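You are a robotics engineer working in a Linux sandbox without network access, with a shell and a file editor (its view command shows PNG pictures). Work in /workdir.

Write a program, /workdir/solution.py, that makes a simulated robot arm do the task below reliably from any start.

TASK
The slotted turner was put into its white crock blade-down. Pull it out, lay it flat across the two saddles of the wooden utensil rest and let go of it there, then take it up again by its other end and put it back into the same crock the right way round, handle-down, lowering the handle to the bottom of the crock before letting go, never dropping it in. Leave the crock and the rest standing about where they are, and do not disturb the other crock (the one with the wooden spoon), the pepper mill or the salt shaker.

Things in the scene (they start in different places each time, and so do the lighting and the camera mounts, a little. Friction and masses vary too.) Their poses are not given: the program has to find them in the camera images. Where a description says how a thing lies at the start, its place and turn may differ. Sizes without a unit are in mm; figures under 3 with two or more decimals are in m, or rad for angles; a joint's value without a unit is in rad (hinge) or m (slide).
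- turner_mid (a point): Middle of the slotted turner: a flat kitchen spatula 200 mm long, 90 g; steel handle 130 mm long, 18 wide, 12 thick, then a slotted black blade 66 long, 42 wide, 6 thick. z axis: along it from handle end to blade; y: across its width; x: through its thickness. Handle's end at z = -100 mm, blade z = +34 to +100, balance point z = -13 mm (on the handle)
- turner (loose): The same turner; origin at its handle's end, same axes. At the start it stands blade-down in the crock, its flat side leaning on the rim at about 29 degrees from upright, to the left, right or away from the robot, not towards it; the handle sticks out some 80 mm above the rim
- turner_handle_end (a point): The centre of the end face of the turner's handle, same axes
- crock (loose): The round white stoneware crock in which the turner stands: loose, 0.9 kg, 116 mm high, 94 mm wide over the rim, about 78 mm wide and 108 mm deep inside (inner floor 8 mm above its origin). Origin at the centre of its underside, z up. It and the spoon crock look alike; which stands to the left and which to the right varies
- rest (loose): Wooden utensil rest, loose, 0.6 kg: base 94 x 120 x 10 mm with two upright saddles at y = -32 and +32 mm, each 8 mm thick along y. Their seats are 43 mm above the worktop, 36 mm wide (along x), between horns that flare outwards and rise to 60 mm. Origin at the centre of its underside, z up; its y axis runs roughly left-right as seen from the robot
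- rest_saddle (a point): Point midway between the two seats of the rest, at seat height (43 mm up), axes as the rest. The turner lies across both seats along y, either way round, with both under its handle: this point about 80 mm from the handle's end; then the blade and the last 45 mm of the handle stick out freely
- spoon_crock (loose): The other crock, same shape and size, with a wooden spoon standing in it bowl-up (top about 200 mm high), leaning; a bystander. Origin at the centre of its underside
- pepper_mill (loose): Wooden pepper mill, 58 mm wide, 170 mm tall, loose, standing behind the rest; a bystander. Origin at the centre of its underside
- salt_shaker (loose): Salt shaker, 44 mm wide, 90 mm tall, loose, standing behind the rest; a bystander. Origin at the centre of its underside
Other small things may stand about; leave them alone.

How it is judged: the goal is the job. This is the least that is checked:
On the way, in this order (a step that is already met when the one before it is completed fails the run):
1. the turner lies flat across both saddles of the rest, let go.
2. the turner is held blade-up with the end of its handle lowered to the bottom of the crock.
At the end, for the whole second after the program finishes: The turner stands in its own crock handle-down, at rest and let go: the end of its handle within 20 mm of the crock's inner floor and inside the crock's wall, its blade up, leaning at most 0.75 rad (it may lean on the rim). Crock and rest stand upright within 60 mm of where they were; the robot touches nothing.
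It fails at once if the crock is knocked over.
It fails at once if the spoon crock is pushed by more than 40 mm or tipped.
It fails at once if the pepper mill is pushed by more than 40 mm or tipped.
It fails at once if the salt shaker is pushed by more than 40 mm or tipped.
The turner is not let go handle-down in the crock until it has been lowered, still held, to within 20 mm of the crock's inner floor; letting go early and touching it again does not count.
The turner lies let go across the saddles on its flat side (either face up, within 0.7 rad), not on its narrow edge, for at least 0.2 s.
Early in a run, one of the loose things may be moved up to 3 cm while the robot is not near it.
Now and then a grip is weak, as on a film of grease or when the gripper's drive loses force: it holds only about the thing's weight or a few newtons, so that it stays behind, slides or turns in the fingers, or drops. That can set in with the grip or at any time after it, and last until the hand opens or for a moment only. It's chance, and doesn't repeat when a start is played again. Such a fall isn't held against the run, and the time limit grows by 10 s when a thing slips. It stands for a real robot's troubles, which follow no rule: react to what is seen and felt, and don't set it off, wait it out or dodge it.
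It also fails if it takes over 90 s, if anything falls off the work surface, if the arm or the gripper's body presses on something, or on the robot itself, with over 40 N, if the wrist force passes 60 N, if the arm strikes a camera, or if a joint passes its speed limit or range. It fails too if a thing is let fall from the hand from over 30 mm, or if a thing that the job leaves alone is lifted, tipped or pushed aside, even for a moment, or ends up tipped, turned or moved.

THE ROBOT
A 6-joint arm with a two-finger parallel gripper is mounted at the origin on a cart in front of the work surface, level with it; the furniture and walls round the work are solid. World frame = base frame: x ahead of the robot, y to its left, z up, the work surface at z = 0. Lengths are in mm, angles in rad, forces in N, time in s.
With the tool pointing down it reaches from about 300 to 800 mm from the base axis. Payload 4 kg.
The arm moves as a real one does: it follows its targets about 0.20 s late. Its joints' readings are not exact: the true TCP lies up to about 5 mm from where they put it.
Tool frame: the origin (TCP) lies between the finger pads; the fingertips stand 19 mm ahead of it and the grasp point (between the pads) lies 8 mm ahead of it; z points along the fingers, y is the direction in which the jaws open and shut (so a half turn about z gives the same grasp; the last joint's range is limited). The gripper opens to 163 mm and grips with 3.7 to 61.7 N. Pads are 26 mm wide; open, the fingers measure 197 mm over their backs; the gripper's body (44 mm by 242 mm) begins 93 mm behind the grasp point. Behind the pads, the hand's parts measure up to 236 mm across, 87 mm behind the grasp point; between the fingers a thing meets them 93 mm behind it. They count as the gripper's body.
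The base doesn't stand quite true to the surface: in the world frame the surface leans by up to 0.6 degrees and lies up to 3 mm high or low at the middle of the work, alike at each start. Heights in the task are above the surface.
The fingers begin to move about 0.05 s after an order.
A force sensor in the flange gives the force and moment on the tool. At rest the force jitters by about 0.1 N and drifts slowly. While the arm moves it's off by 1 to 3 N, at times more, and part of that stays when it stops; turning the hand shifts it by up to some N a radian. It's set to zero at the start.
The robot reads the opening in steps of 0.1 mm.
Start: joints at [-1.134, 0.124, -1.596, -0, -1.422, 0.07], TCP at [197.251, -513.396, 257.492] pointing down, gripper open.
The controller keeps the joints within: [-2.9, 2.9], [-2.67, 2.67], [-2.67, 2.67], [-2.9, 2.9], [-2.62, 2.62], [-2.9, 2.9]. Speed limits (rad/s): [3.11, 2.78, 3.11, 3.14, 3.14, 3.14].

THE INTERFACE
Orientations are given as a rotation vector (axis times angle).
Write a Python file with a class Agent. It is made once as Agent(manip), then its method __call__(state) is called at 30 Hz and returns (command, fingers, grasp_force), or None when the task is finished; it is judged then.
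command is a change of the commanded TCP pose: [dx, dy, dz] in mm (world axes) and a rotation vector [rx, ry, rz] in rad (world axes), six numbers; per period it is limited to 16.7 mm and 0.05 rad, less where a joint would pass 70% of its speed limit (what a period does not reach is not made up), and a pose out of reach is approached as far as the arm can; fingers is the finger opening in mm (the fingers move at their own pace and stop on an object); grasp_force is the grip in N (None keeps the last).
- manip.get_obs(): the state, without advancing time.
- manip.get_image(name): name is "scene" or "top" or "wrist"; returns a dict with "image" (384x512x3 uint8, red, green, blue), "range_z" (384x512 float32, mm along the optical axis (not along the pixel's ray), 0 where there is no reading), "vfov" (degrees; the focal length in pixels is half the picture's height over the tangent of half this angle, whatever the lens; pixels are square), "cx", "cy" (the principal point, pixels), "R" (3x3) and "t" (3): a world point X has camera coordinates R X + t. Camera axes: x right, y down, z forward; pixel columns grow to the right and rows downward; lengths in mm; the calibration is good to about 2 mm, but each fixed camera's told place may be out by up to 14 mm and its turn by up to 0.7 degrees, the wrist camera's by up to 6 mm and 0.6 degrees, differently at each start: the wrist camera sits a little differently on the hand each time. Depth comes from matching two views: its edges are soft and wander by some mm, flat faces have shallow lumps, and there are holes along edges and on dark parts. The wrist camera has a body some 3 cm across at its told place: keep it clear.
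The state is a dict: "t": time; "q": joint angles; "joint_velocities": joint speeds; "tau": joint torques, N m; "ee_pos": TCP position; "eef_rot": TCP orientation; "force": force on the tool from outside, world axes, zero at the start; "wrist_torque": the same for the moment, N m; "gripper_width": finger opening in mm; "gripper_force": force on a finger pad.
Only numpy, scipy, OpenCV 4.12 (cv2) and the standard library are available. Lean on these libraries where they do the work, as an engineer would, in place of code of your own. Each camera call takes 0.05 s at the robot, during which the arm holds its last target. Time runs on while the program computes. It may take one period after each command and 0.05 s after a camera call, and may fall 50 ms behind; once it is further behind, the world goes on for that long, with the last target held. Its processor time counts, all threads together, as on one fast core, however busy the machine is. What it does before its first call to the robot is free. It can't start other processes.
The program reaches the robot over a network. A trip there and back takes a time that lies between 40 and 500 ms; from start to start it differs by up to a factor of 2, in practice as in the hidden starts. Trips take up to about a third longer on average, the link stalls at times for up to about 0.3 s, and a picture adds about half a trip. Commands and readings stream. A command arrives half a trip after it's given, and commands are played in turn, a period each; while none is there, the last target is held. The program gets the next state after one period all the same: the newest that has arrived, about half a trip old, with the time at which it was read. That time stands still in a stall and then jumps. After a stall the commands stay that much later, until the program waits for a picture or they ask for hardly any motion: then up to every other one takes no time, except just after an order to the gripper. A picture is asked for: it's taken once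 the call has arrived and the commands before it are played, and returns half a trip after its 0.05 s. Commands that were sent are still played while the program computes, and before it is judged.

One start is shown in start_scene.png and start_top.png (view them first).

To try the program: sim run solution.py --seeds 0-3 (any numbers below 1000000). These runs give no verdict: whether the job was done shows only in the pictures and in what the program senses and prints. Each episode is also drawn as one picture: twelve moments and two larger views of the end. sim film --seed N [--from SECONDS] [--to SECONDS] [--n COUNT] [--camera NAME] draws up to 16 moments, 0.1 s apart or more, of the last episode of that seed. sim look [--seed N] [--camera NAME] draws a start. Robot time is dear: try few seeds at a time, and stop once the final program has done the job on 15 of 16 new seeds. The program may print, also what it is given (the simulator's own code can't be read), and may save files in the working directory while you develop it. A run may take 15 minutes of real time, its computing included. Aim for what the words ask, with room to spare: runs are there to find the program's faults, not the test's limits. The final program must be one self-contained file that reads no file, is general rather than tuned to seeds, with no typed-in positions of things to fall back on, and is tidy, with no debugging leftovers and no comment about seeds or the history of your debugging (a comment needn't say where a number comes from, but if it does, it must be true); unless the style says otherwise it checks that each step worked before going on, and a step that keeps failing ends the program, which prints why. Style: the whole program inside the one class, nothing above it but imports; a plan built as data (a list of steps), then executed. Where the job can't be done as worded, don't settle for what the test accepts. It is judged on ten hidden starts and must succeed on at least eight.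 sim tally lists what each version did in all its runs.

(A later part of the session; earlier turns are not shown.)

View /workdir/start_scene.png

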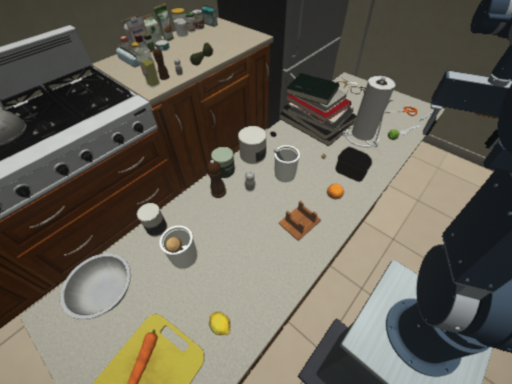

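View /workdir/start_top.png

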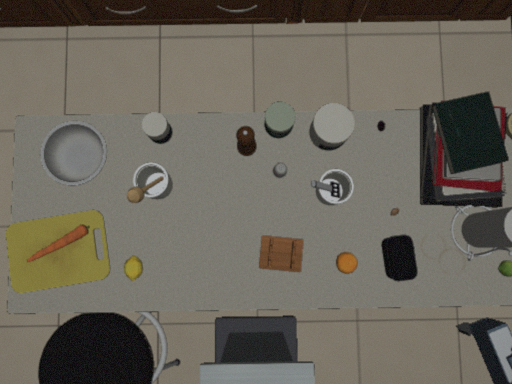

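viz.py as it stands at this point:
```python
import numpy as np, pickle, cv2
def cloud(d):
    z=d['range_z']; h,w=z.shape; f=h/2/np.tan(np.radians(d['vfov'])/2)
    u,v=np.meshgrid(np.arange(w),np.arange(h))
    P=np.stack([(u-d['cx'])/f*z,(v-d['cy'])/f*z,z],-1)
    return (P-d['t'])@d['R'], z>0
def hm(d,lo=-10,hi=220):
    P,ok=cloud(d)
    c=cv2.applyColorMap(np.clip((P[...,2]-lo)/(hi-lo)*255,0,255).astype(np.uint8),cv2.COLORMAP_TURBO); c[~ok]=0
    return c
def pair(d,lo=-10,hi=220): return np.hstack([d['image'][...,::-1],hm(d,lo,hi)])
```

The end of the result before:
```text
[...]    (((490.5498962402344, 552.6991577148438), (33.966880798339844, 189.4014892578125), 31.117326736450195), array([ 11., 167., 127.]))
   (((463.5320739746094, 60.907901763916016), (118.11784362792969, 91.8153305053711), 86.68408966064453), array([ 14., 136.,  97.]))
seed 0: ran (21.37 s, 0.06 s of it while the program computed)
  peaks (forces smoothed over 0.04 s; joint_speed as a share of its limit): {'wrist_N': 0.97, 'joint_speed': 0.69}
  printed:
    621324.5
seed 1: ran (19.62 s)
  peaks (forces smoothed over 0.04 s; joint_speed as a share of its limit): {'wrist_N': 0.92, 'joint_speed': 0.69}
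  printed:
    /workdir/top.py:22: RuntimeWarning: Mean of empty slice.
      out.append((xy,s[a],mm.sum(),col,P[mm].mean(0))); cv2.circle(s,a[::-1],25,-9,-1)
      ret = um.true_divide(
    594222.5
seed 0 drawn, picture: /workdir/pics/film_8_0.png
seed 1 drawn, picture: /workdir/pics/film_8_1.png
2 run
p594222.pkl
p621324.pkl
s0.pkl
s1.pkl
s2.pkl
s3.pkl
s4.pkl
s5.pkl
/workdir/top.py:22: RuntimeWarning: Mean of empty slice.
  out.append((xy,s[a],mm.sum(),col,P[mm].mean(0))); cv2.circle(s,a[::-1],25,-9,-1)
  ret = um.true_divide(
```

```bash
cd /workdir; python3 -c "
from viz import *
for n,f in enumerate(['621324','594222']):
  log,im=pickle.load(open(f'data/p{f}.pkl','rb'))
  r=[pair(d) for d in im[2:8]]
  cv2.imwrite(f'{\"ab\"[n]}.png',np.hstack([np.vstack(r[:3]),np.vstack(r[3:])]))
np.set_printoptions(precision=2,suppress=True,linewidth=200)
for i,(st,p,r,f) in enumerate(log):
  if i%8==0: print(round(st['t'],2),st['q'],st['ee_pos']-p,st['force'],st['wrist_torque'],f,st['gripper_width'],st['gripper_force'])
"
```

View /workdir/a.png

View /workdir/pics/film_8_0.png

```text
0.0 [-1.13  0.12 -1.6   0.   -1.42  0.07] [-0.35 -0.45 -0.28] [0. 0. 0.] [0.01 0.01 0.  ] 163 163.32 0.0
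0.62 [-1.13  0.12 -1.6   0.   -1.42  0.07] [-25.48 -33.2  -19.84] [-0.3  -0.24 -0.54] [-0.02  0.03 -0.  ] 163 162.95999999999998 0.0
0.87 [-1.09  0.08 -1.61  0.   -1.45  0.05] [-54.3  -71.06 -43.18] [-0.56 -0.07 -1.09] [-0.02  0.03 -0.01] 163 162.95999999999998 0.0
1.15 [-0.96 -0.01 -1.64  0.   -1.51  0.01] [-39.32 -53.38 -30.18] [-0.15  0.4  -1.32] [ 0.05 -0.01  0.01] 163 162.95999999999998 0.0
1.42 [-0.85 -0.07 -1.64  0.   -1.57 -0.02] [-21.19 -16.05  -2.7 ] [1.58 1.57 0.03] [ 0.06 -0.04  0.03] 163 162.95999999999998 0.0
1.68 [-0.81 -0.07 -1.63  0.   -1.58 -0.03] [-58.63 -22.7   13.42] [-0.06  0.8   0.1 ] [0.01 0.03 0.01] 163 162.95999999999998 0.0
1.95 [-0.73 -0.02 -1.6   0.   -1.56 -0.07] [-93.33 -35.24  21.07] [ 1.17  1.9  -0.29] [0.   0.03 0.02] 163 162.95999999999998 0.0
2.22 [-0.61  0.07 -1.54  0.   -1.53 -0.15] [-98.64 -37.74  22.47] [ 1.58  1.97 -0.38] [-0.    0.    0.03] 163 162.95999999999998 0.0
2.48 [-0.49  0.2  -1.43  0.   -1.51 -0.26] [-71.23 -27.49  16.02] [ 1.68  3.08 -0.24] [ 0.02 -0.03  0.04] 163 162.95999999999998 0.0
2.75 [-0.42  0.32 -1.32  0.   -1.51 -0.35] [-23.48  -9.03   4.51] [1.9  3.18 0.5 ] [ 0.04 -0.06  0.07] 163 162.95999999999998 0.0
3.02 [-0.39  0.36 -1.28  0.   -1.51 -0.39] [-3.02 -1.48  0.89] [1.12 3.6  0.09] [ 0.03 -0.02  0.05] 163 162.95999999999998 0.0
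3.46 [-0.39  0.36 -1.27  0.   -1.51 -0.39] [-0.23 -0.77  1.04] [0.72 3.45 0.38] [ 0.03 -0.    0.07] 0 158.76000000000002 0.0
3.73 [-0.39  0.36 -1.27  0.   -1.51 -0.39] [ 0.1  -0.5   0.88] [ 0.89  3.86 -0.16] [ 0.02 -0.01  0.06] 0 107.52000000000001 0.0
4.0 [-0.39  0.36 -1.27  0.   -1.51 -0.39] [ 0.17 -0.47  0.84] [ 0.99  4.15 -0.18] [0.03 0.   0.07] 0 54.96 0.0
4.24 [-0.39  0.36 -1.27  0.   -1.51 -0.39] [ 0.17 -0.46  0.83] [ 0.97  4.24 -0.13] [ 0.03 -0.    0.06] 0 7.56 0.0
4.53 [-0.39  0.36 -1.27  0.   -1.51 -0.39] [ 0.17 -0.48  0.83] [ 1.1   4.19 -0.26] [ 0.03 -0.01  0.05] 0 0.48000000000000004 0.0
5.0 [-0.39  0.36 -1.27  0.   -1.51 -0.39] [ 0.23 -0.34  0.99] [ 0.77  3.77 -0.15] [0.02 0.01 0.07] 60 0.48000000000000004 0.0
5.28 [-0.39  0.36 -1.27  0.   -1.51 -0.4 ] [ 0.38 -0.39  4.94] [1.22 4.01 0.1 ] [ 0.03 -0.01  0.07] 60 23.400000000000002 0.0
5.52 [-0.39  0.36 -1.27  0.   -1.5  -0.48] [ 1.85 -1.01 12.69] [1.05 3.87 0.76] [ 0.03 -0.02  0.08] 60 58.92 0.0
5.81 [-0.39  0.36 -1.28  0.   -1.49 -0.71] [ 2.02 -1.08 15.37] [0.41 4.09 0.  ] [0.03 0.01 0.07] 60 60.00000000000001 0.0
6.08 [-0.39  0.37 -1.3   0.   -1.47 -1.01] [ 2.04 -1.07 15.11] [0.49 4.64 1.28] [0.02 0.01 0.09] 60 60.00000000000001 0.0
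6.34 [-0.39  0.37 -1.31  0.   -1.45 -1.28] [ 2.05 -0.92 11.95] [-1.19  5.45 -0.15] [0.03 0.01 0.08] 60 60.00000000000001 0.0
6.59 [-0.39  0.37 -1.32  0.   -1.44 -1.48] [ 2.07 -0.94  6.94] [-0.9   5.66  0.24] [0.03 0.01 0.09] 60 60.00000000000001 0.0
6.87 [-0.39  0.37 -1.33  0.   -1.43 -1.58] [ 1.76 -0.82  3.28] [-0.87  6.3   0.26] [ 0.04 -0.    0.08] 60 60.00000000000001 0.0
7.34 [-0.39  0.37 -1.33  0.   -1.43 -1.59] [  4.04 -12.89  -1.58] [-1.21  5.74  0.54] [0.04 0.   0.08] 60 60.00000000000001 0.0
7.61 [-0.39  0.36 -1.35  0.02 -1.43 -1.59] [ 15.78 -56.26 -13.79] [-1.29  5.08 -0.92] [-0.04  0.    0.07] 60 60.00000000000001 0.0
7.85 [-0.38  0.29 -1.41  0.1  -1.44 -1.59] [ 27.5  -95.56 -18.96] [-1.83  5.48  0.34] [-0.08  0.02  0.07] 60 60.00000000000001 0.0
8.13 [-0.36  0.16 -1.54  0.25 -1.44 -1.59] [  29.43 -101.96  -19.76] [-0.85  5.06  0.7 ] [-0.19  0.07  0.08] 60 60.00000000000001 0.0
8.41 [-0.33  0.02 -1.67  0.41 -1.45 -1.58] [ 22.04 -77.89 -14.52] [-1.07  4.54  1.26] [-0.29  0.11  0.08] 60 60.00000000000001 0.0
8.67 [-0.3  -0.09 -1.77  0.54 -1.44 -1.57] [  8.75 -34.    -5.36] [-2.61  4.42  0.95] [-0.36  0.13  0.08] 60 60.00000000000001 0.0
8.93 [-0.28 -0.14 -1.82  0.6  -1.43 -1.56] [ 1.03 -5.2   0.39] [-2.51  3.96  0.65] [-0.4   0.15  0.08] 60 60.00000000000001 0.0
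9.2 [-0.28 -0.16 -1.85  0.61 -1.4  -1.53] [ 0.79 -0.67 -0.1 ] [-1.57  3.74  1.74] [-0.43  0.14  0.07] 60 60.00000000000001 0.0
9.46 [-0.28 -0.23 -1.91  0.62 -1.34 -1.43] [0.5  0.62 0.55] [-1.62  3.84  0.75] [-0.41  0.21  0.08] 60 60.00000000000001 0.0
9.74 [-0.27 -0.34 -2.01  0.62 -1.21 -1.22] [0.92 0.26 1.05] [-1.52  3.86  2.17] [-0.36  0.29  0.08] 60 60.00000000000001 0.0
10.01 [-0.2  -0.49 -2.14  0.55 -1.05 -0.9 ] [ 0.27 -0.61  0.33] [-1.08  3.86  1.55] [-0.31  0.39  0.05] 60 60.00000000000001 0.0
10.26 [-0.07 -0.62 -2.25  0.36 -0.88 -0.45] [-1.18 -1.82 -0.9 ] [-0.77  3.59  2.18] [-0.21  0.47  0.07] 60 60.00000000000001 0.0
10.53 [ 0.1  -0.71 -2.34  0.02 -0.78  0.14] [-2.27 -2.19 -2.09] [-1.14  3.55  1.04] [-0.08  0.52  0.05] 60 60.00000000000001 0.0
10.81 [ 0.26 -0.71 -2.38 -0.33 -0.78  0.73] [-1.61 -0.98 -0.68] [-1.24  3.19  1.11] [0.03 0.53 0.03] 60 60.00000000000001 0.0
11.07 [ 0.37 -0.65 -2.38 -0.57 -0.87  1.18] [-2.68 -0.25 -4.55] [-1.28  2.82  1.94] [0.13 0.54 0.03] 60 60.00000000000001 0.0
11.34 [ 0.44 -0.59 -2.35 -0.67 -0.95  1.43] [-1.77  0.07 -3.12] [-1.09  3.11  1.59] [0.18 0.5  0.01] 60 60.00000000000001 0.0
11.6 [ 0.46 -0.56 -2.33 -0.71 -0.99  1.53] [-1.45 -0.41 24.65] [-1.33  2.67  1.31] [ 0.23  0.48 -0.  ] 60 60.00000000000001 0.0
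11.87 [ 0.48 -0.47 -2.3  -0.74 -1.04  1.67] [-1.34 -1.26 65.66] [-1.74  2.08  2.6 ] [ 0.26  0.43 -0.01] 60 60.00000000000001 0.0
12.14 [ 0.51 -0.22 -2.19 -0.75 -1.17  1.92] [-0.19 -1.5  68.17] [-0.7   2.82  1.75] [ 0.37  0.3  -0.  ] 60 60.00000000000001 0.0
12.41 [ 0.51  0.06 -2.04 -0.69 -1.29  2.12] [ 0.42  0.94 31.65] [-0.89  2.14  2.46] [ 0.48  0.15 -0.01] 60 60.00000000000001 0.0
12.68 [ 0.49  0.2  -1.94 -0.65 -1.35  2.21] [0.23 0.83 2.89] [-0.3   2.67  2.12] [ 0.51  0.04 -0.02] 60 60.00000000000001 0.0
13.15 [ 0.49  0.22 -1.93 -0.63 -1.36  2.22] [-0.13 -0.61  0.84] [-0.84  1.95  1.72] [ 0.49  0.05 -0.02] 60 60.00000000000001 0.0
13.43 [ 0.49  0.22 -1.93 -0.63 -1.36  2.2 ] [ 0.47 -0.52  0.32] [-0.26  2.    1.38] [ 0.49  0.03 -0.02] 60 60.00000000000001 0.0
13.69 [ 0.48  0.17 -1.96 -0.62 -1.31  2.1 ] [ 0.44 -0.45  0.21] [-0.31  2.23  1.09] [ 0.46  0.06 -0.01] 60 60.00000000000001 0.0
13.95 [ 0.45  0.1  -2.01 -0.59 -1.24  1.88] [ 0.22 -0.44  0.26] [-0.55  2.18  1.17] [ 0.42  0.1  -0.  ] 60 60.00000000000001 0.0
14.22 [ 0.4   0.01 -2.05 -0.5  -1.15  1.54] [-0.34 -0.47  0.27] [0.33 2.12 1.86] [0.33 0.12 0.02] 60 60.00000000000001 0.0
14.47 [ 0.32 -0.04 -2.06 -0.37 -1.09  1.14] [-1.79 -1.06 -0.49] [0.54 2.97 0.82] [0.23 0.1  0.03] 60 60.00000000000001 0.0
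14.75 [ 0.22 -0.05 -2.03 -0.19 -1.08  0.69] [-1.56 -1.25 -0.36] [ 1.36  2.45 -0.09] [0.13 0.09 0.04] 60 60.00000000000001 0.0
15.02 [ 0.15 -0.01 -1.96 -0.06 -1.13  0.32] [-0.88 -1.44  0.28] [1.19 2.   0.24] [0.05 0.04 0.05] 60 60.00000000000001 0.0
15.29 [ 0.1   0.03 -1.91  0.02 -1.19  0.09] [-0.39 -1.33  0.09] [ 0.91  3.6  -0.37] [ 0.01 -0.    0.07] 60 60.00000000000001 0.0
15.53 [ 0.08  0.05 -1.89  0.05 -1.21  0.01] [-0.34 -1.14  0.07] [ 1.23  3.36 -0.33] [-0.01 -0.03  0.07] 60 60.00000000000001 0.0
16.41 [ 0.08  0.06 -1.88  0.05 -1.22 -0.01] [ -5.85  -0.74 -11.24] [0.41 3.26 0.01] [-0.01 -0.02  0.06] 60 60.00000000000001 0.0
16.68 [ 0.08  0.05 -1.88  0.04 -1.22  0.  ] [-26.12  -1.99 -52.58] [ 0.31  3.13 -0.59] [-0.03  0.01  0.07] 60 60.00000000000001 0.0
16.93 [ 0.11  0.   -1.85 -0.01 -1.22  0.05] [-43.    -1.54 -85.64] [1.08 3.94 0.26] [0.02 0.06 0.07] 60 60.00000000000001 0.0
17.21 [ 0.16 -0.06 -1.8  -0.1  -1.21  0.14] [-49.01  -1.18 -96.79] [ 0.03  4.6  -0.81] [0.06 0.16 0.08] 60 60.00000000000001 0.0
17.46 [ 0.2  -0.09 -1.73 -0.21 -1.2   0.22] [-44.67  -1.18 -87.75] [0.7  3.97 1.37] [0.1  0.25 0.08] 60 60.00000000000001 0.0
17.74 [ 0.25 -0.09 -1.65 -0.34 -1.18  0.31] [-24.77  -0.87 -45.66] [-0.35  5.85  0.74] [0.16 0.34 0.07] 60 60.00000000000001 0.0
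18.01 [ 0.27 -0.09 -1.6  -0.41 -1.17  0.35] [-6.12 -0.67 -7.11] [-0.53  4.55  0.96] [0.16 0.38 0.07] 60 60.00000000000001 0.0
```

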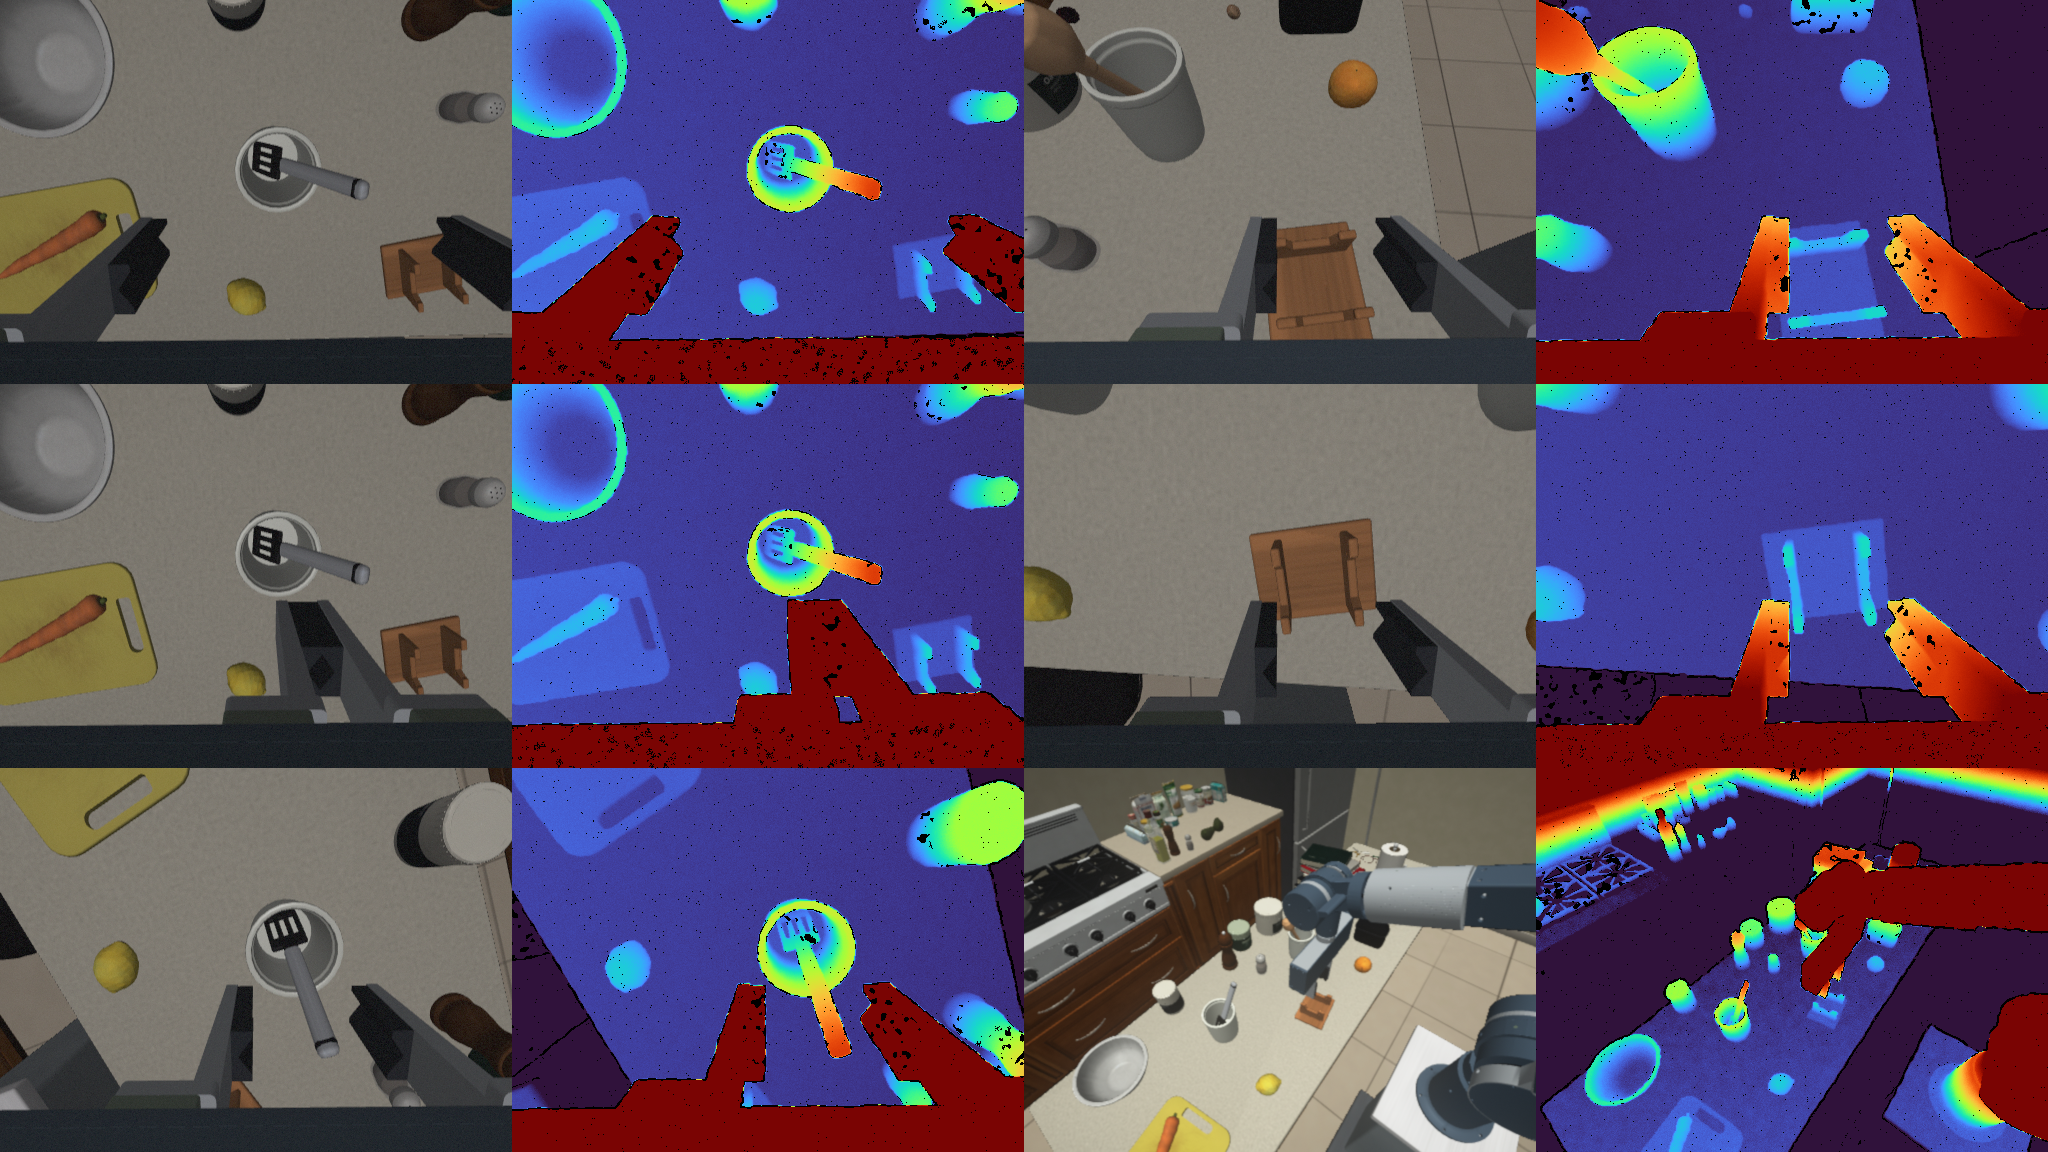

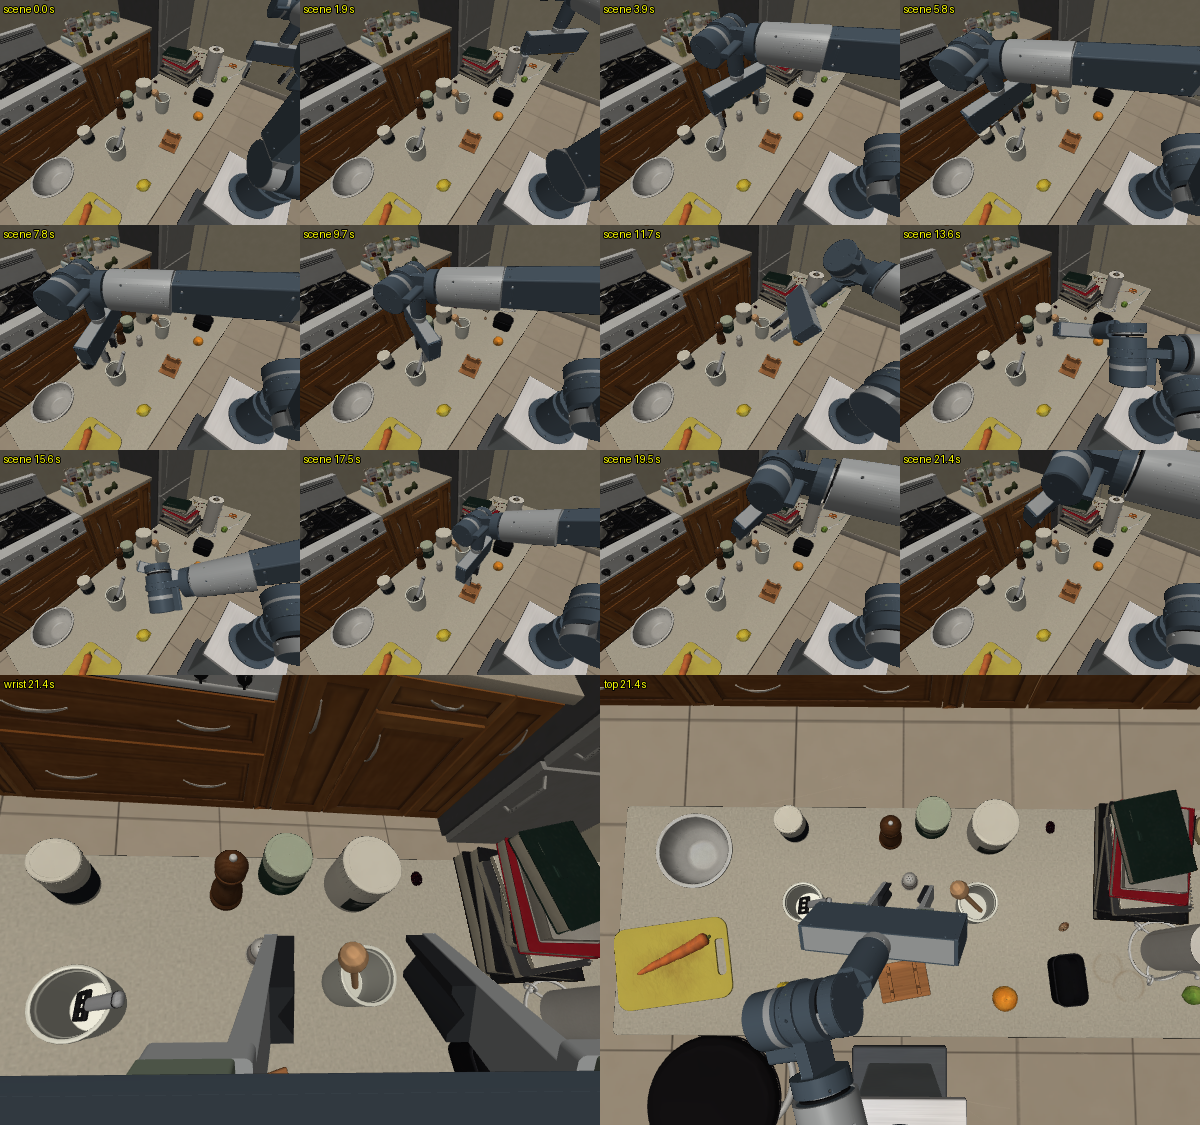

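```bash
cd /workdir; cat > kin.py <<'E'
from viz import *
from scipy.spatial.transform import Rotation as Ro
from scipy.optimize import least_squares
np.set_printoptions(precision=3,suppress=True,linewidth=200)
L=[]
for f in ['621324','594222']: L+=pickle.load(open(f'data/p{f}.pkl','rb'))[0]
L=L[::3]
Q=np.array([l[0]['q'] for l in L]); P=np.array([l[0]['ee_pos'] for l in L]); R=Ro.from_rotvec([l[0]['eef_rot'] for l in L])
import itertools
best=[]
for s in itertools.product([1,-1],repeat=2):
    ax=np.array([[0,0,1],[0,1,0],[0,-1,0],[0,0,s[0]],[0,-1,0],[0,0,s[1]]])
    r=Ro.identity(len(Q)); Rs=[]
    for i in range(6): r=r*Ro.from_rotvec(Q[:,i:i+1]*ax[i]); Rs.append(r.as_matrix())
    e=r.inv()*R; m=e.mean(); err=(e*m.inv()).magnitude().max(); print(s,err,m.as_matrix().round(3).tolist())
    if err<.02:
        names=[(-1,2),(0,0),(0,1),(1,0),(1,2),(2,0),(3,1),(3,2),(4,0),(4,2),(5,0),(5,1),(3,0),(4,1)]
        A=np.stack([(np.tile(np.eye(3)[k],(len(Q),1)) if j<0 else Rs[j][:,:,k]).ravel() for j,k in names],1)
        x,res,rk,sv=np.linalg.lstsq(A,P.ravel(),rcond=1e-6); print(list(zip(names,x.round(2).tolist())),rk,abs(A@x-P.ravel()).max())
E
python3 kin.py
python3 -c "
from viz import *
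from scipy.spatial.transform import Rotation as Ro
log,im=pickle.load(open('data/p621324.pkl','rb'))
rows=[]
for d in (im[2],im[3],im[6]):
  P,ok=cloud(d); st=d['st']; R=Ro.from_rotvec(st['eef_rot']).as_matrix(); T=(P-st['ee_pos'])@R
  m=ok&(T[...,2]<30)
  a=np.zeros((400,600,3),np.uint8); b=a.copy(); p=T[m]; w=st['gripper_width']/2; print(w)
  col=cv2.applyColorMap(np.clip((p[:,2]+70)/95*255,0,255).astype(np.uint8)[:,None],cv2.COLORMAP_TURBO)[:,0]
  col2=cv2.applyColorMap(np.clip((p[:,0]+20)/40*255,0,255).astype(np.uint8)[:,None],cv2.COLORMAP_TURBO)[:,0]
  for q,c,c2 in zip(p,col,col2):
    cv2.circle(a,(int(300+q[1]*2.7),int(200-q[0]*2.7)),1,c.tolist(),-1); cv2.circle(b,(int(300+q[1]*2.7),int(100-q[2]*2.7)),1,c2.tolist(),-1)
  for s in(-1,1):
    cv2.line(a,(int(300+s*w*2.7),0),(int(300+s*w*2.7),400),(255,255,255));cv2.line(b,(int(300+s*w*2.7),0),(int(300+s*w*2.7),400),(255,255,255))
  cv2.line(a,(0,int(200-13*2.7)),(600,int(200-13*2.7)),(255,255,255)); cv2.line(b,(0,int(100-19*2.7)),(600,int(100-19*2.7)),(255,255,255))
  c=cv2.resize(np.clip(d['image'][184:384,170:470,::-1]*2.5,0,255).astype(np.uint8),None,fx=2,fy=2,interpolation=cv2.INTER_CUBIC)
  rows.append(np.hstack([a,b,c]))
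cv2.imwrite('a.png',np.vstack(rows))
"
```

View /workdir/a.png

```text
(1, 1) 1.043378583305388e-15 [[-1.0, -0.0, 0.0], [0.0, -1.0, -0.0], [0.0, 0.0, 1.0]]
[((-1, 2), 297.42), ((0, 0), -0.0), ((0, 1), 15.4), ((1, 0), -0.0), ((1, 2), 361.99), ((2, 0), -0.0), ((3, 1), -27.01), ((3, 2), 509.54), ((4, 0), -0.0), ((4, 2), 323.5), ((5, 0), 0.0), ((5, 1), -0.0), ((3, 0), 0.0), ((4, 1), -27.01)] 13 1.4779288903810084e-12
(1, -1) 3.134529460226091 [[-0.947, -0.322, -0.0], [0.322, -0.947, -0.0], [0.0, -0.0, 1.0]]
(-1, 1) 1.1936860165286685 [[-0.946, -0.076, -0.314], [0.064, -0.997, 0.048], [-0.317, 0.025, 0.948]]
(-1, -1) 3.1390414788495016 [[-1.0, -0.017, -0.0], [0.017, -1.0, -0.001], [0.0, -0.001, 1.0]]
81.47999999999999
0.24000000000000002
30.000000000000004
```

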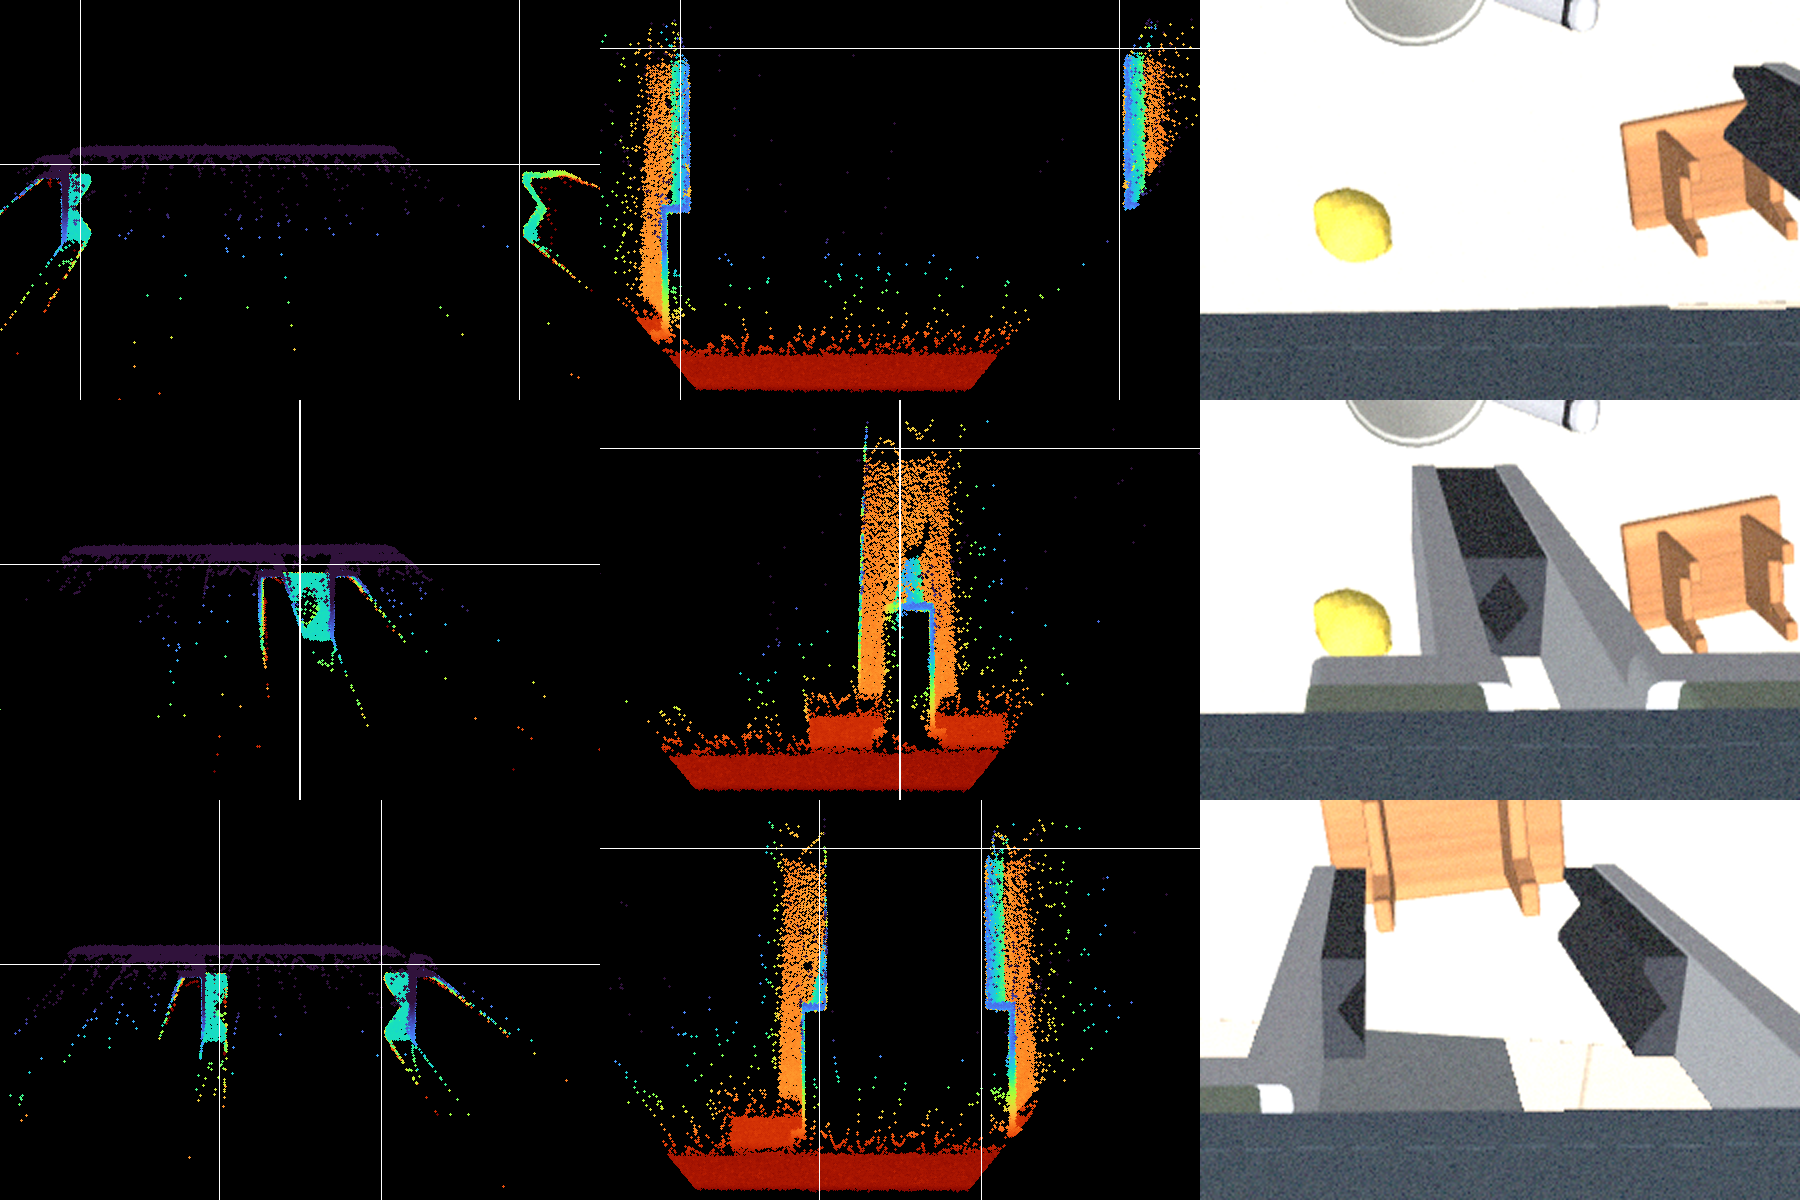

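```bash
cd /workdir; cat > geo.py <<'E'
from viz import *
from scipy.spatial.transform import Rotation as Ro
np.set_printoptions(precision=1,suppress=True,linewidth=200)
def plot(a,b,col,cx,cy,s,grid=10,size=(500,600)):
    im=np.zeros((*size,3),np.uint8)
    for g in np.arange(-1000,1000,grid):
        c=(110,110,110) if g%(5*grid)==0 else (45,45,45)
        if g==0:c=(255,255,255)
        u=int(size[1]/2+(g-cx)*s); v=int(size[0]/2-(g-cy)*s); cv2.line(im,(u,0),(u,size[0]),c); cv2.line(im,(0,v),(size[1],v),c)
    for x,y,c in zip(a,b,col): cv2.circle(im,(int(size[1]/2+(x-cx)*s),int(size[0]/2-(y-cy)*s)),1,[int(k) for k in c],-1)
    return im
if __name__=='__main__':
  log,im=pickle.load(open('data/p621324.pkl','rb'))
  d=im[6]; P,ok=cloud(d); hsv=cv2.cvtColor(d['image'],cv2.COLOR_RGB2HSV)
  m=ok&(hsv[...,0]<19)&(hsv[...,1]>90)&(P[...,2]<80)&(abs(P[...,1])<120)&(P[...,0]<550); p=P[m]; 
  (c,sz,a)=cv2.minAreaRect(p[p[:,2]<16][:,:2].astype(np.float32)); print(c,sz,a); a=np.radians(a)
  Rm=Ro.from_euler('z',a).as_matrix(); l=(p-[*c,0])@Rm; col=d['image'][m][:,::-1]*1.8; col=np.clip(col,0,255)
  r1=[plot(l[:,0],l[:,2],col,0,30,4.5),plot(l[:,1],l[:,2],col,0,30,4.5),cv2.resize(np.clip(d['image'][120:260,230:398,::-1]*1.6,0,255).astype(np.uint8),(600,500),interpolation=cv2.INTER_CUBIC)]
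  d=im[4]; P,ok=cloud(d); m=ok&(P[...,2]>108)&(P[...,2]<120)&(np.hypot(P[...,0]-621,P[...,1]-226)<70); c,r=cv2.minEnclosingCircle(P[m][:,:2].astype(np.float32)); print(c,r)
  m=ok&(np.hypot(P[...,0]-c[0],P[...,1]-c[1])<90)&(P[...,2]<205); p=P[m]-[*c,0]; top=p[p[:,2]>150].mean(0); a=np.arctan2(top[1],top[0]); l=p@Ro.from_euler('z',a).as_matrix(); col=np.clip(d['image'][m][:,::-1]*1.6+40,0,255)
  k=abs(l[:,1])<12
  r2=[plot(l[k,0],l[k,2],col[k],0,100,2.4),plot(l[:,1][l[:,2]>120],(l@[np.cos(.5),0,-np.sin(.5)])[l[:,2]>120],col[l[:,2]>120],0,-20,8),cv2.resize(np.clip(d['image'][125:300,200:410,::-1]*1.6,0,255).astype(np.uint8),(600,500),interpolation=cv2.INTER_CUBIC)]
  pts=[]
  for d in im[7:9]:
    P,ok=cloud(d); st=d['st']; T=(P[ok]-st['ee_pos'])@Ro.from_rotvec(st['eef_rot']).as_matrix(); pts.append(T[(T[:,2]<20)&(T[:,2]>-600)&(np.hypot(T[:,0],T[:,1])<300)][::2])
  col=np.vstack([np.tile(c,(len(p),1)) for c,p in zip([(0,255,0),(0,128,255)],pts)]); p=np.vstack(pts); k=p[:,0]>-90
  r3=[plot(p[:,0],-p[:,2],col,0,220,1,20),plot(p[k,1],-p[k,2],col[k],0,220,1,20),plot(p[:,0],p[:,1],col,0,0,1,20)]
  cv2.imwrite('a.png',np.vstack([np.hstack(r) for r in (r1,r2,r3)]))
  d=im[4]; print(d['image'][230,300:322]); print(d['range_z'][230,298:326]); print(d['image'][150:175,285].tolist())
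E
python3 geo.py
```

View /workdir/a.png

```text
(430.8573913574219, -6.655616760253906) (96.5389175415039, 120.53325653076172) 11.621709823608398
(612.8702392578125, 214.88613891601562) 57.894630432128906
[[ 80  81  84]
 [ 90  90  92]
 [ 91  92  95]
 [ 96  98 101]
 [ 96  98 102]
 [ 96  96  98]
 [ 95  96 100]
 [100  99 103]
 [ 95  97  99]
 [102 100 105]
 [101 102 105]
 [100  99 102]
 [ 98  97 100]
 [ 97  98 101]
 [101  99 102]
 [ 93  93  96]
 [ 93  95  96]
 [ 89  89  92]
 [ 83  82  86]
 [ 78  77  78]
 [122 118 109]
 [125 121 112]]
[411.8   0.  291.  277.5 274.6 276.6 274.  274.2 274.5 274.1 272.4 273.1 272.8 271.2 271.5 270.5 271.9 270.7 271.6 272.7 272.  283.1   0.  416.3 425.1 423.1 422.7 423.9]
[[26, 25, 21], [26, 17, 16], [18, 18, 20], [20, 24, 23], [21, 15, 17], [25, 18, 17], [19, 15, 18], [69, 66, 67], [130, 130, 126], [157, 159, 153], [156, 159, 152], [157, 158, 152], [159, 160, 154], [159, 157, 152], [160, 159, 154], [156, 157, 151], [157, 157, 152], [116, 115, 113], [19, 10, 19], [21, 18, 20], [21, 22, 23], [21, 20, 25], [16, 21, 23], [23, 18, 27], [22, 16, 18]]
```

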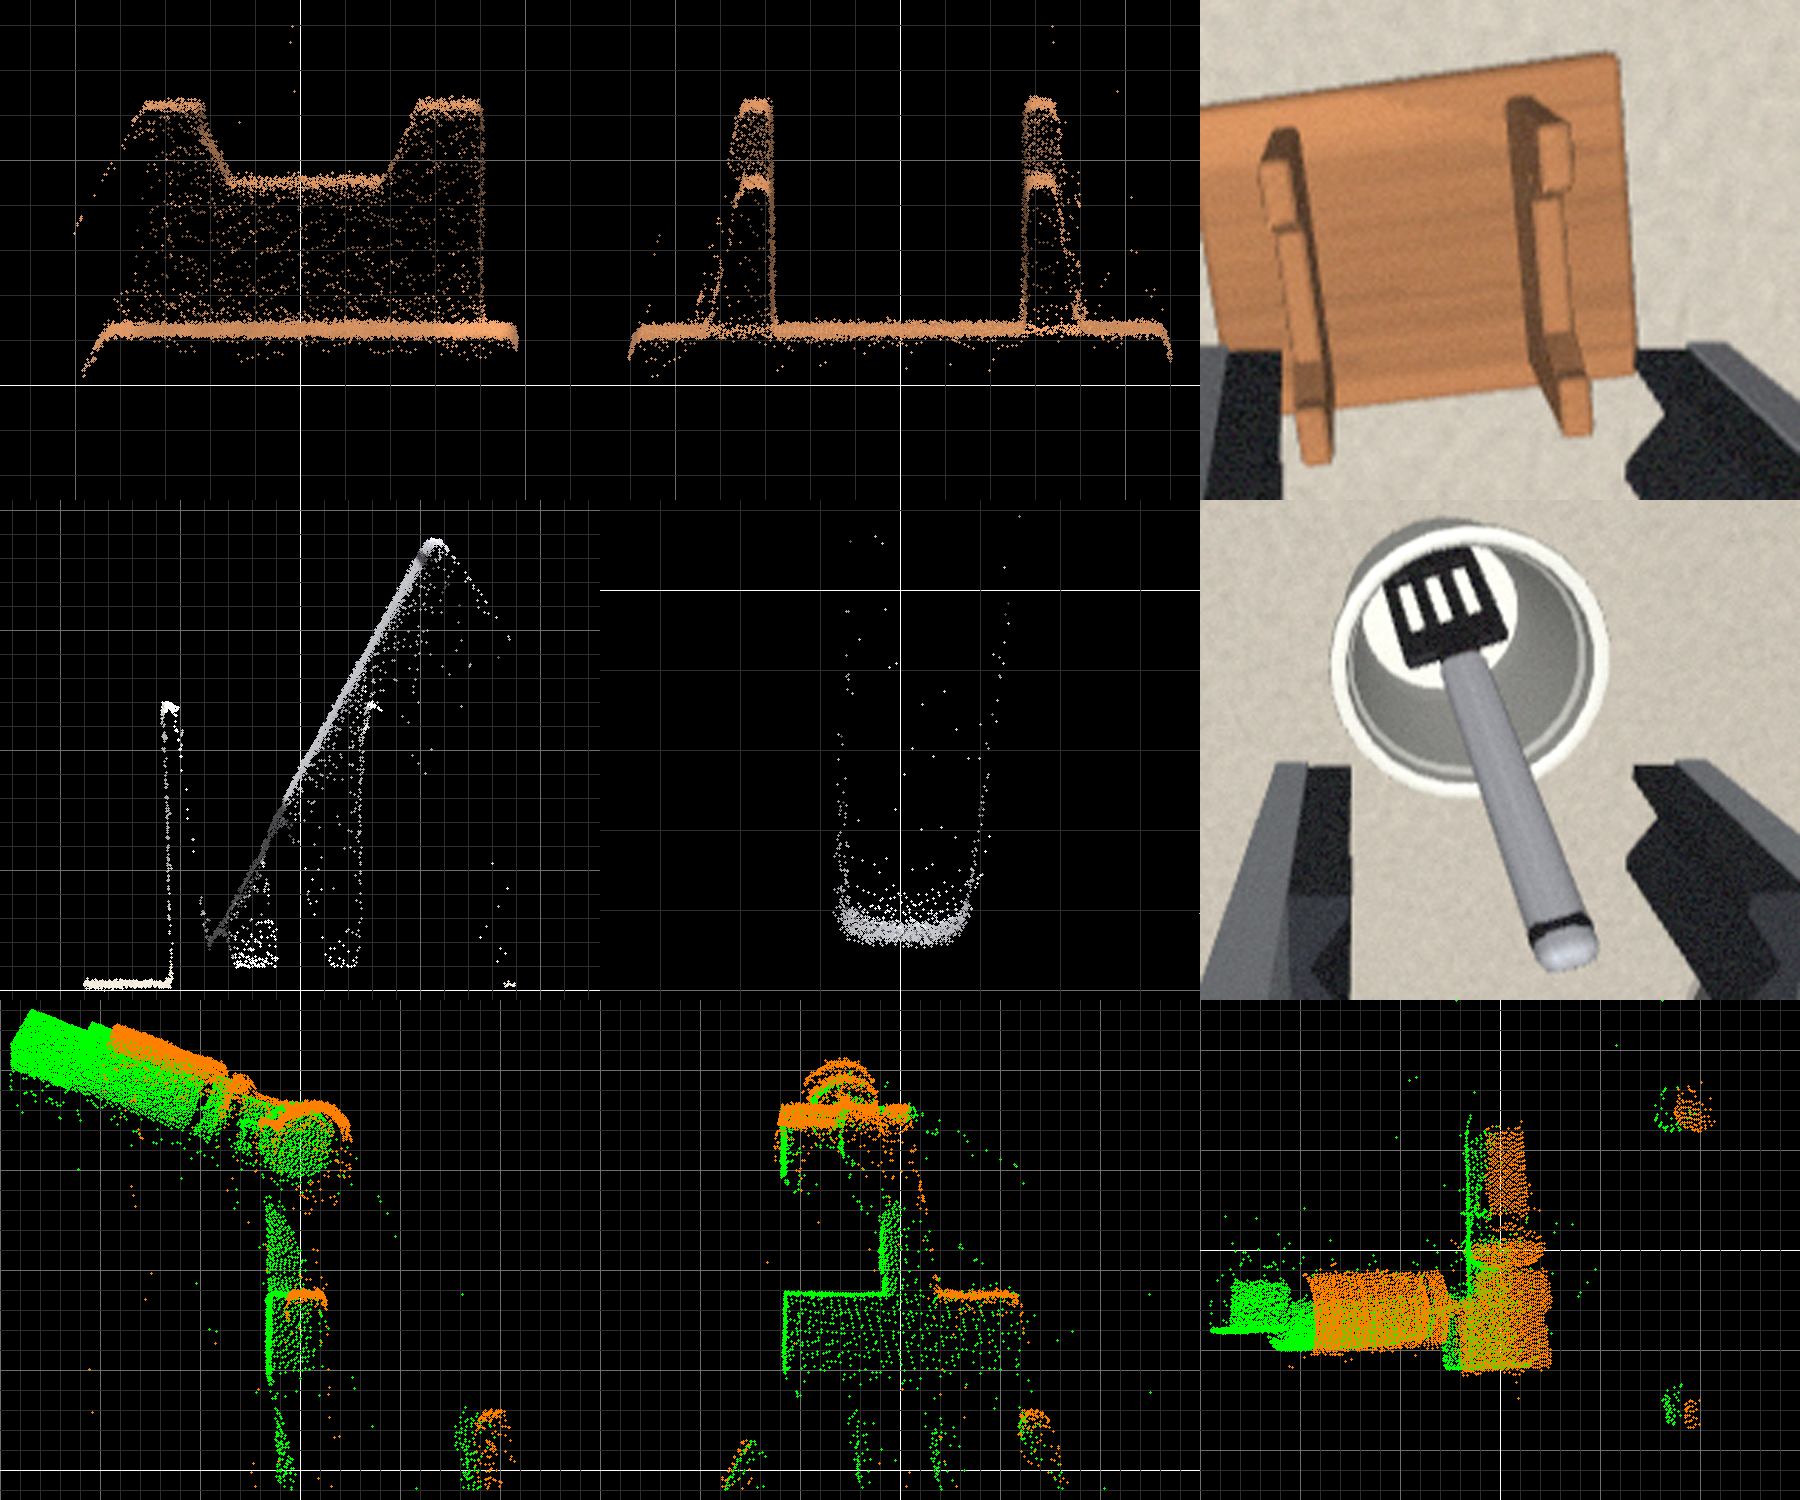

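```bash
cd /workdir; cat > cal.py <<'E'
from viz import *
from scipy.spatial.transform import Rotation as Ro
from scipy.optimize import least_squares
np.set_printoptions(precision=1,suppress=True,linewidth=200)
def box(p,c,h):
    d=abs(p-c)-h; return np.linalg.norm(np.maximum(d,0),axis=-1)+np.minimum(d.max(-1),0)
def cal(d,st):
    P,ok=cloud(d); T=(P-st['ee_pos'])@Ro.from_rotvec(st['eef_rot']).as_matrix(); w=st['gripper_width']/2
    m=ok&(T[...,2]<8)&(T[...,2]>-65)&(abs(T[...,0])<22)&(abs(abs(T[...,1])-w-8)<18)
    m=cv2.erode(m.astype(np.uint8),np.ones((3,3)))>0
    p=T[m][::3]
    def r(x,full=False):
        q=p+x[:3]; q[:,1]=abs(q[:,1])-w
        a,b,c=(x[3:] if full else (8.5,11.5,6))
        pad=np.maximum(box(q,[0,a/2,-8.5],[13,a/2,27.5]),(c-q[:,1]-abs(q[:,0])*c/8.5)*.8)
        return np.minimum(pad,box(q,[0,a+5,-35],[b,5,54]))
    s=least_squares(r,np.zeros(3),loss='soft_l1',f_scale=.5); s2=least_squares(r,np.r_[s.x,8.5,11.5,6],loss='soft_l1',f_scale=.5,args=(True,))
    return s.x,s2.x,np.median(abs(s.fun)),np.median(abs(s2.fun)),len(p)
for i in range(6):
    d=pickle.load(open(f'data/s{i}.pkl','rb')); print(i,*cal(d['wrist'],d['st']))
for f in ['621324','594222']:
    log,im=pickle.load(open(f'data/p{f}.pkl','rb'))
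    for d in im[1:7]:
        c=cal(d,d['st']); P,ok=cloud(d); P=P+Ro.from_rotvec(d['st']['eef_rot']).apply(c[0]); m=ok&(abs(P[...,2])<9); p=P[m]; k=np.linalg.lstsq(np.c_[(p[:,:2]-[550,0])/1000,np.ones(len(p))],p[:,2])[0]
        print(f,round(d['st']['gripper_width']),*c,k)
E
python3 cal.py
```

```text
0 [-1.1 -0.8  5.2] [ 0.  -0.9  5.2  8.6 13.3  5.1] 0.4289017384547833 0.2990810248309832 2900
1 [ 2.5 -2.5  4.3] [ 3.5 -2.5  4.3  8.4 13.   5.4] 0.3661216876835566 0.30866307897570255 2628
2 [1.6 3.5 3.2] [ 2.6  3.4  3.2  8.5 13.   5.3] 0.38321710222393 0.3248292699880946 3202
3 [ 4.  -1.3  1. ] [ 5.2 -1.7  1.   9.2 13.7  5.6] 0.500368824993572 0.28883267362260767 2809
4 [-2.  -0.6 -2.5] [-1.3 -0.6 -2.5  8.5 12.7  5.5] 0.35788611273821225 0.3327447809841285 2670
5 [-4.8 -2.  -0.4] [-3.6 -2.3 -0.4  9.1 13.6  5.6] 0.4631123338442862 0.2802663973106476 2706
621324 163 [ 2.5 -2.5  4.2] [ 3.6 -2.5  4.1  8.4 13.1  5.3] 0.38538662525310485 0.31817741878990624 2752 [ 5.  -1.4  0.2]
621324 163 [ 2.7 -2.7  4.2] [ 3.7 -2.7  4.2  8.5 13.1  5.5] 0.38722153327251035 0.32310284907226894 2773 [-2.7  9.5 -3.4]
621324 0 [ 1.9 -3.2  3.6] [ 3.9 -3.6  3.5  8.  13.7  3.6] 0.3274723135332014 0.23157722581350448 2095 [-3.6  9.1 -2.6]
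621324 60 [ 1.9 -3.   3.8] [ 3.8 -2.8  3.9  8.8 13.7  5. ] 0.3581484648210249 0.2797603523367881 2770 [-8.1  4.  -1.7]
621324 60 [ 2.  -3.2  3.5] [ 3.9 -3.   3.6  8.8 13.7  4.8] 0.37837890119230266 0.3141226900867906 2839 [-8.8  6.6 -1. ]
621324 60 [ 2.  -2.9  3.5] [ 3.9 -2.8  3.5  8.8 13.6  4.9] 0.35404344599775506 0.2670236066057221 2891 [-3.2  6.9 -0.9]
594222 163 [1.6 3.5 3.1] [ 2.5  3.4  3.1  8.6 13.   5.3] 0.3827012454421521 0.3114424697907765 3093 [-0.6 -2.8 -1.7]
594222 163 [2.  3.4 3.1] [ 3.   3.4  3.1  8.6 13.1  5.2] 0.37223157749316016 0.3150872564321078 3116 [-3.5 -0.4 -1. ]
594222 0 [0.9 3.1 3. ] [ 3.1  3.2  3.   8.6 13.8  4.4] 0.3022281448804276 0.22168851520516802 2038 [-3.5 -0.6 -0.9]
594222 60 [1.1 3.1 3.2] [ 2.9  3.2  3.2  8.7 13.6  4.9] 0.3534962152481338 0.24903837638093052 2946 [-3.2 -2.1 -1.7]
594222 60 [1.1 3.1 3.4] [ 2.8  3.2  3.4  8.7 13.5  4.9] 0.3577096948110672 0.26553872336271667 2889 [-11.4   6.9  -1.2]
594222 60 [1.2 3.2 3.1] [ 3.   3.3  3.1  8.7 13.6  4.9] 0.34292499911840935 0.25363217480956735 2981 [-2.2  1.4 -0.8]
```

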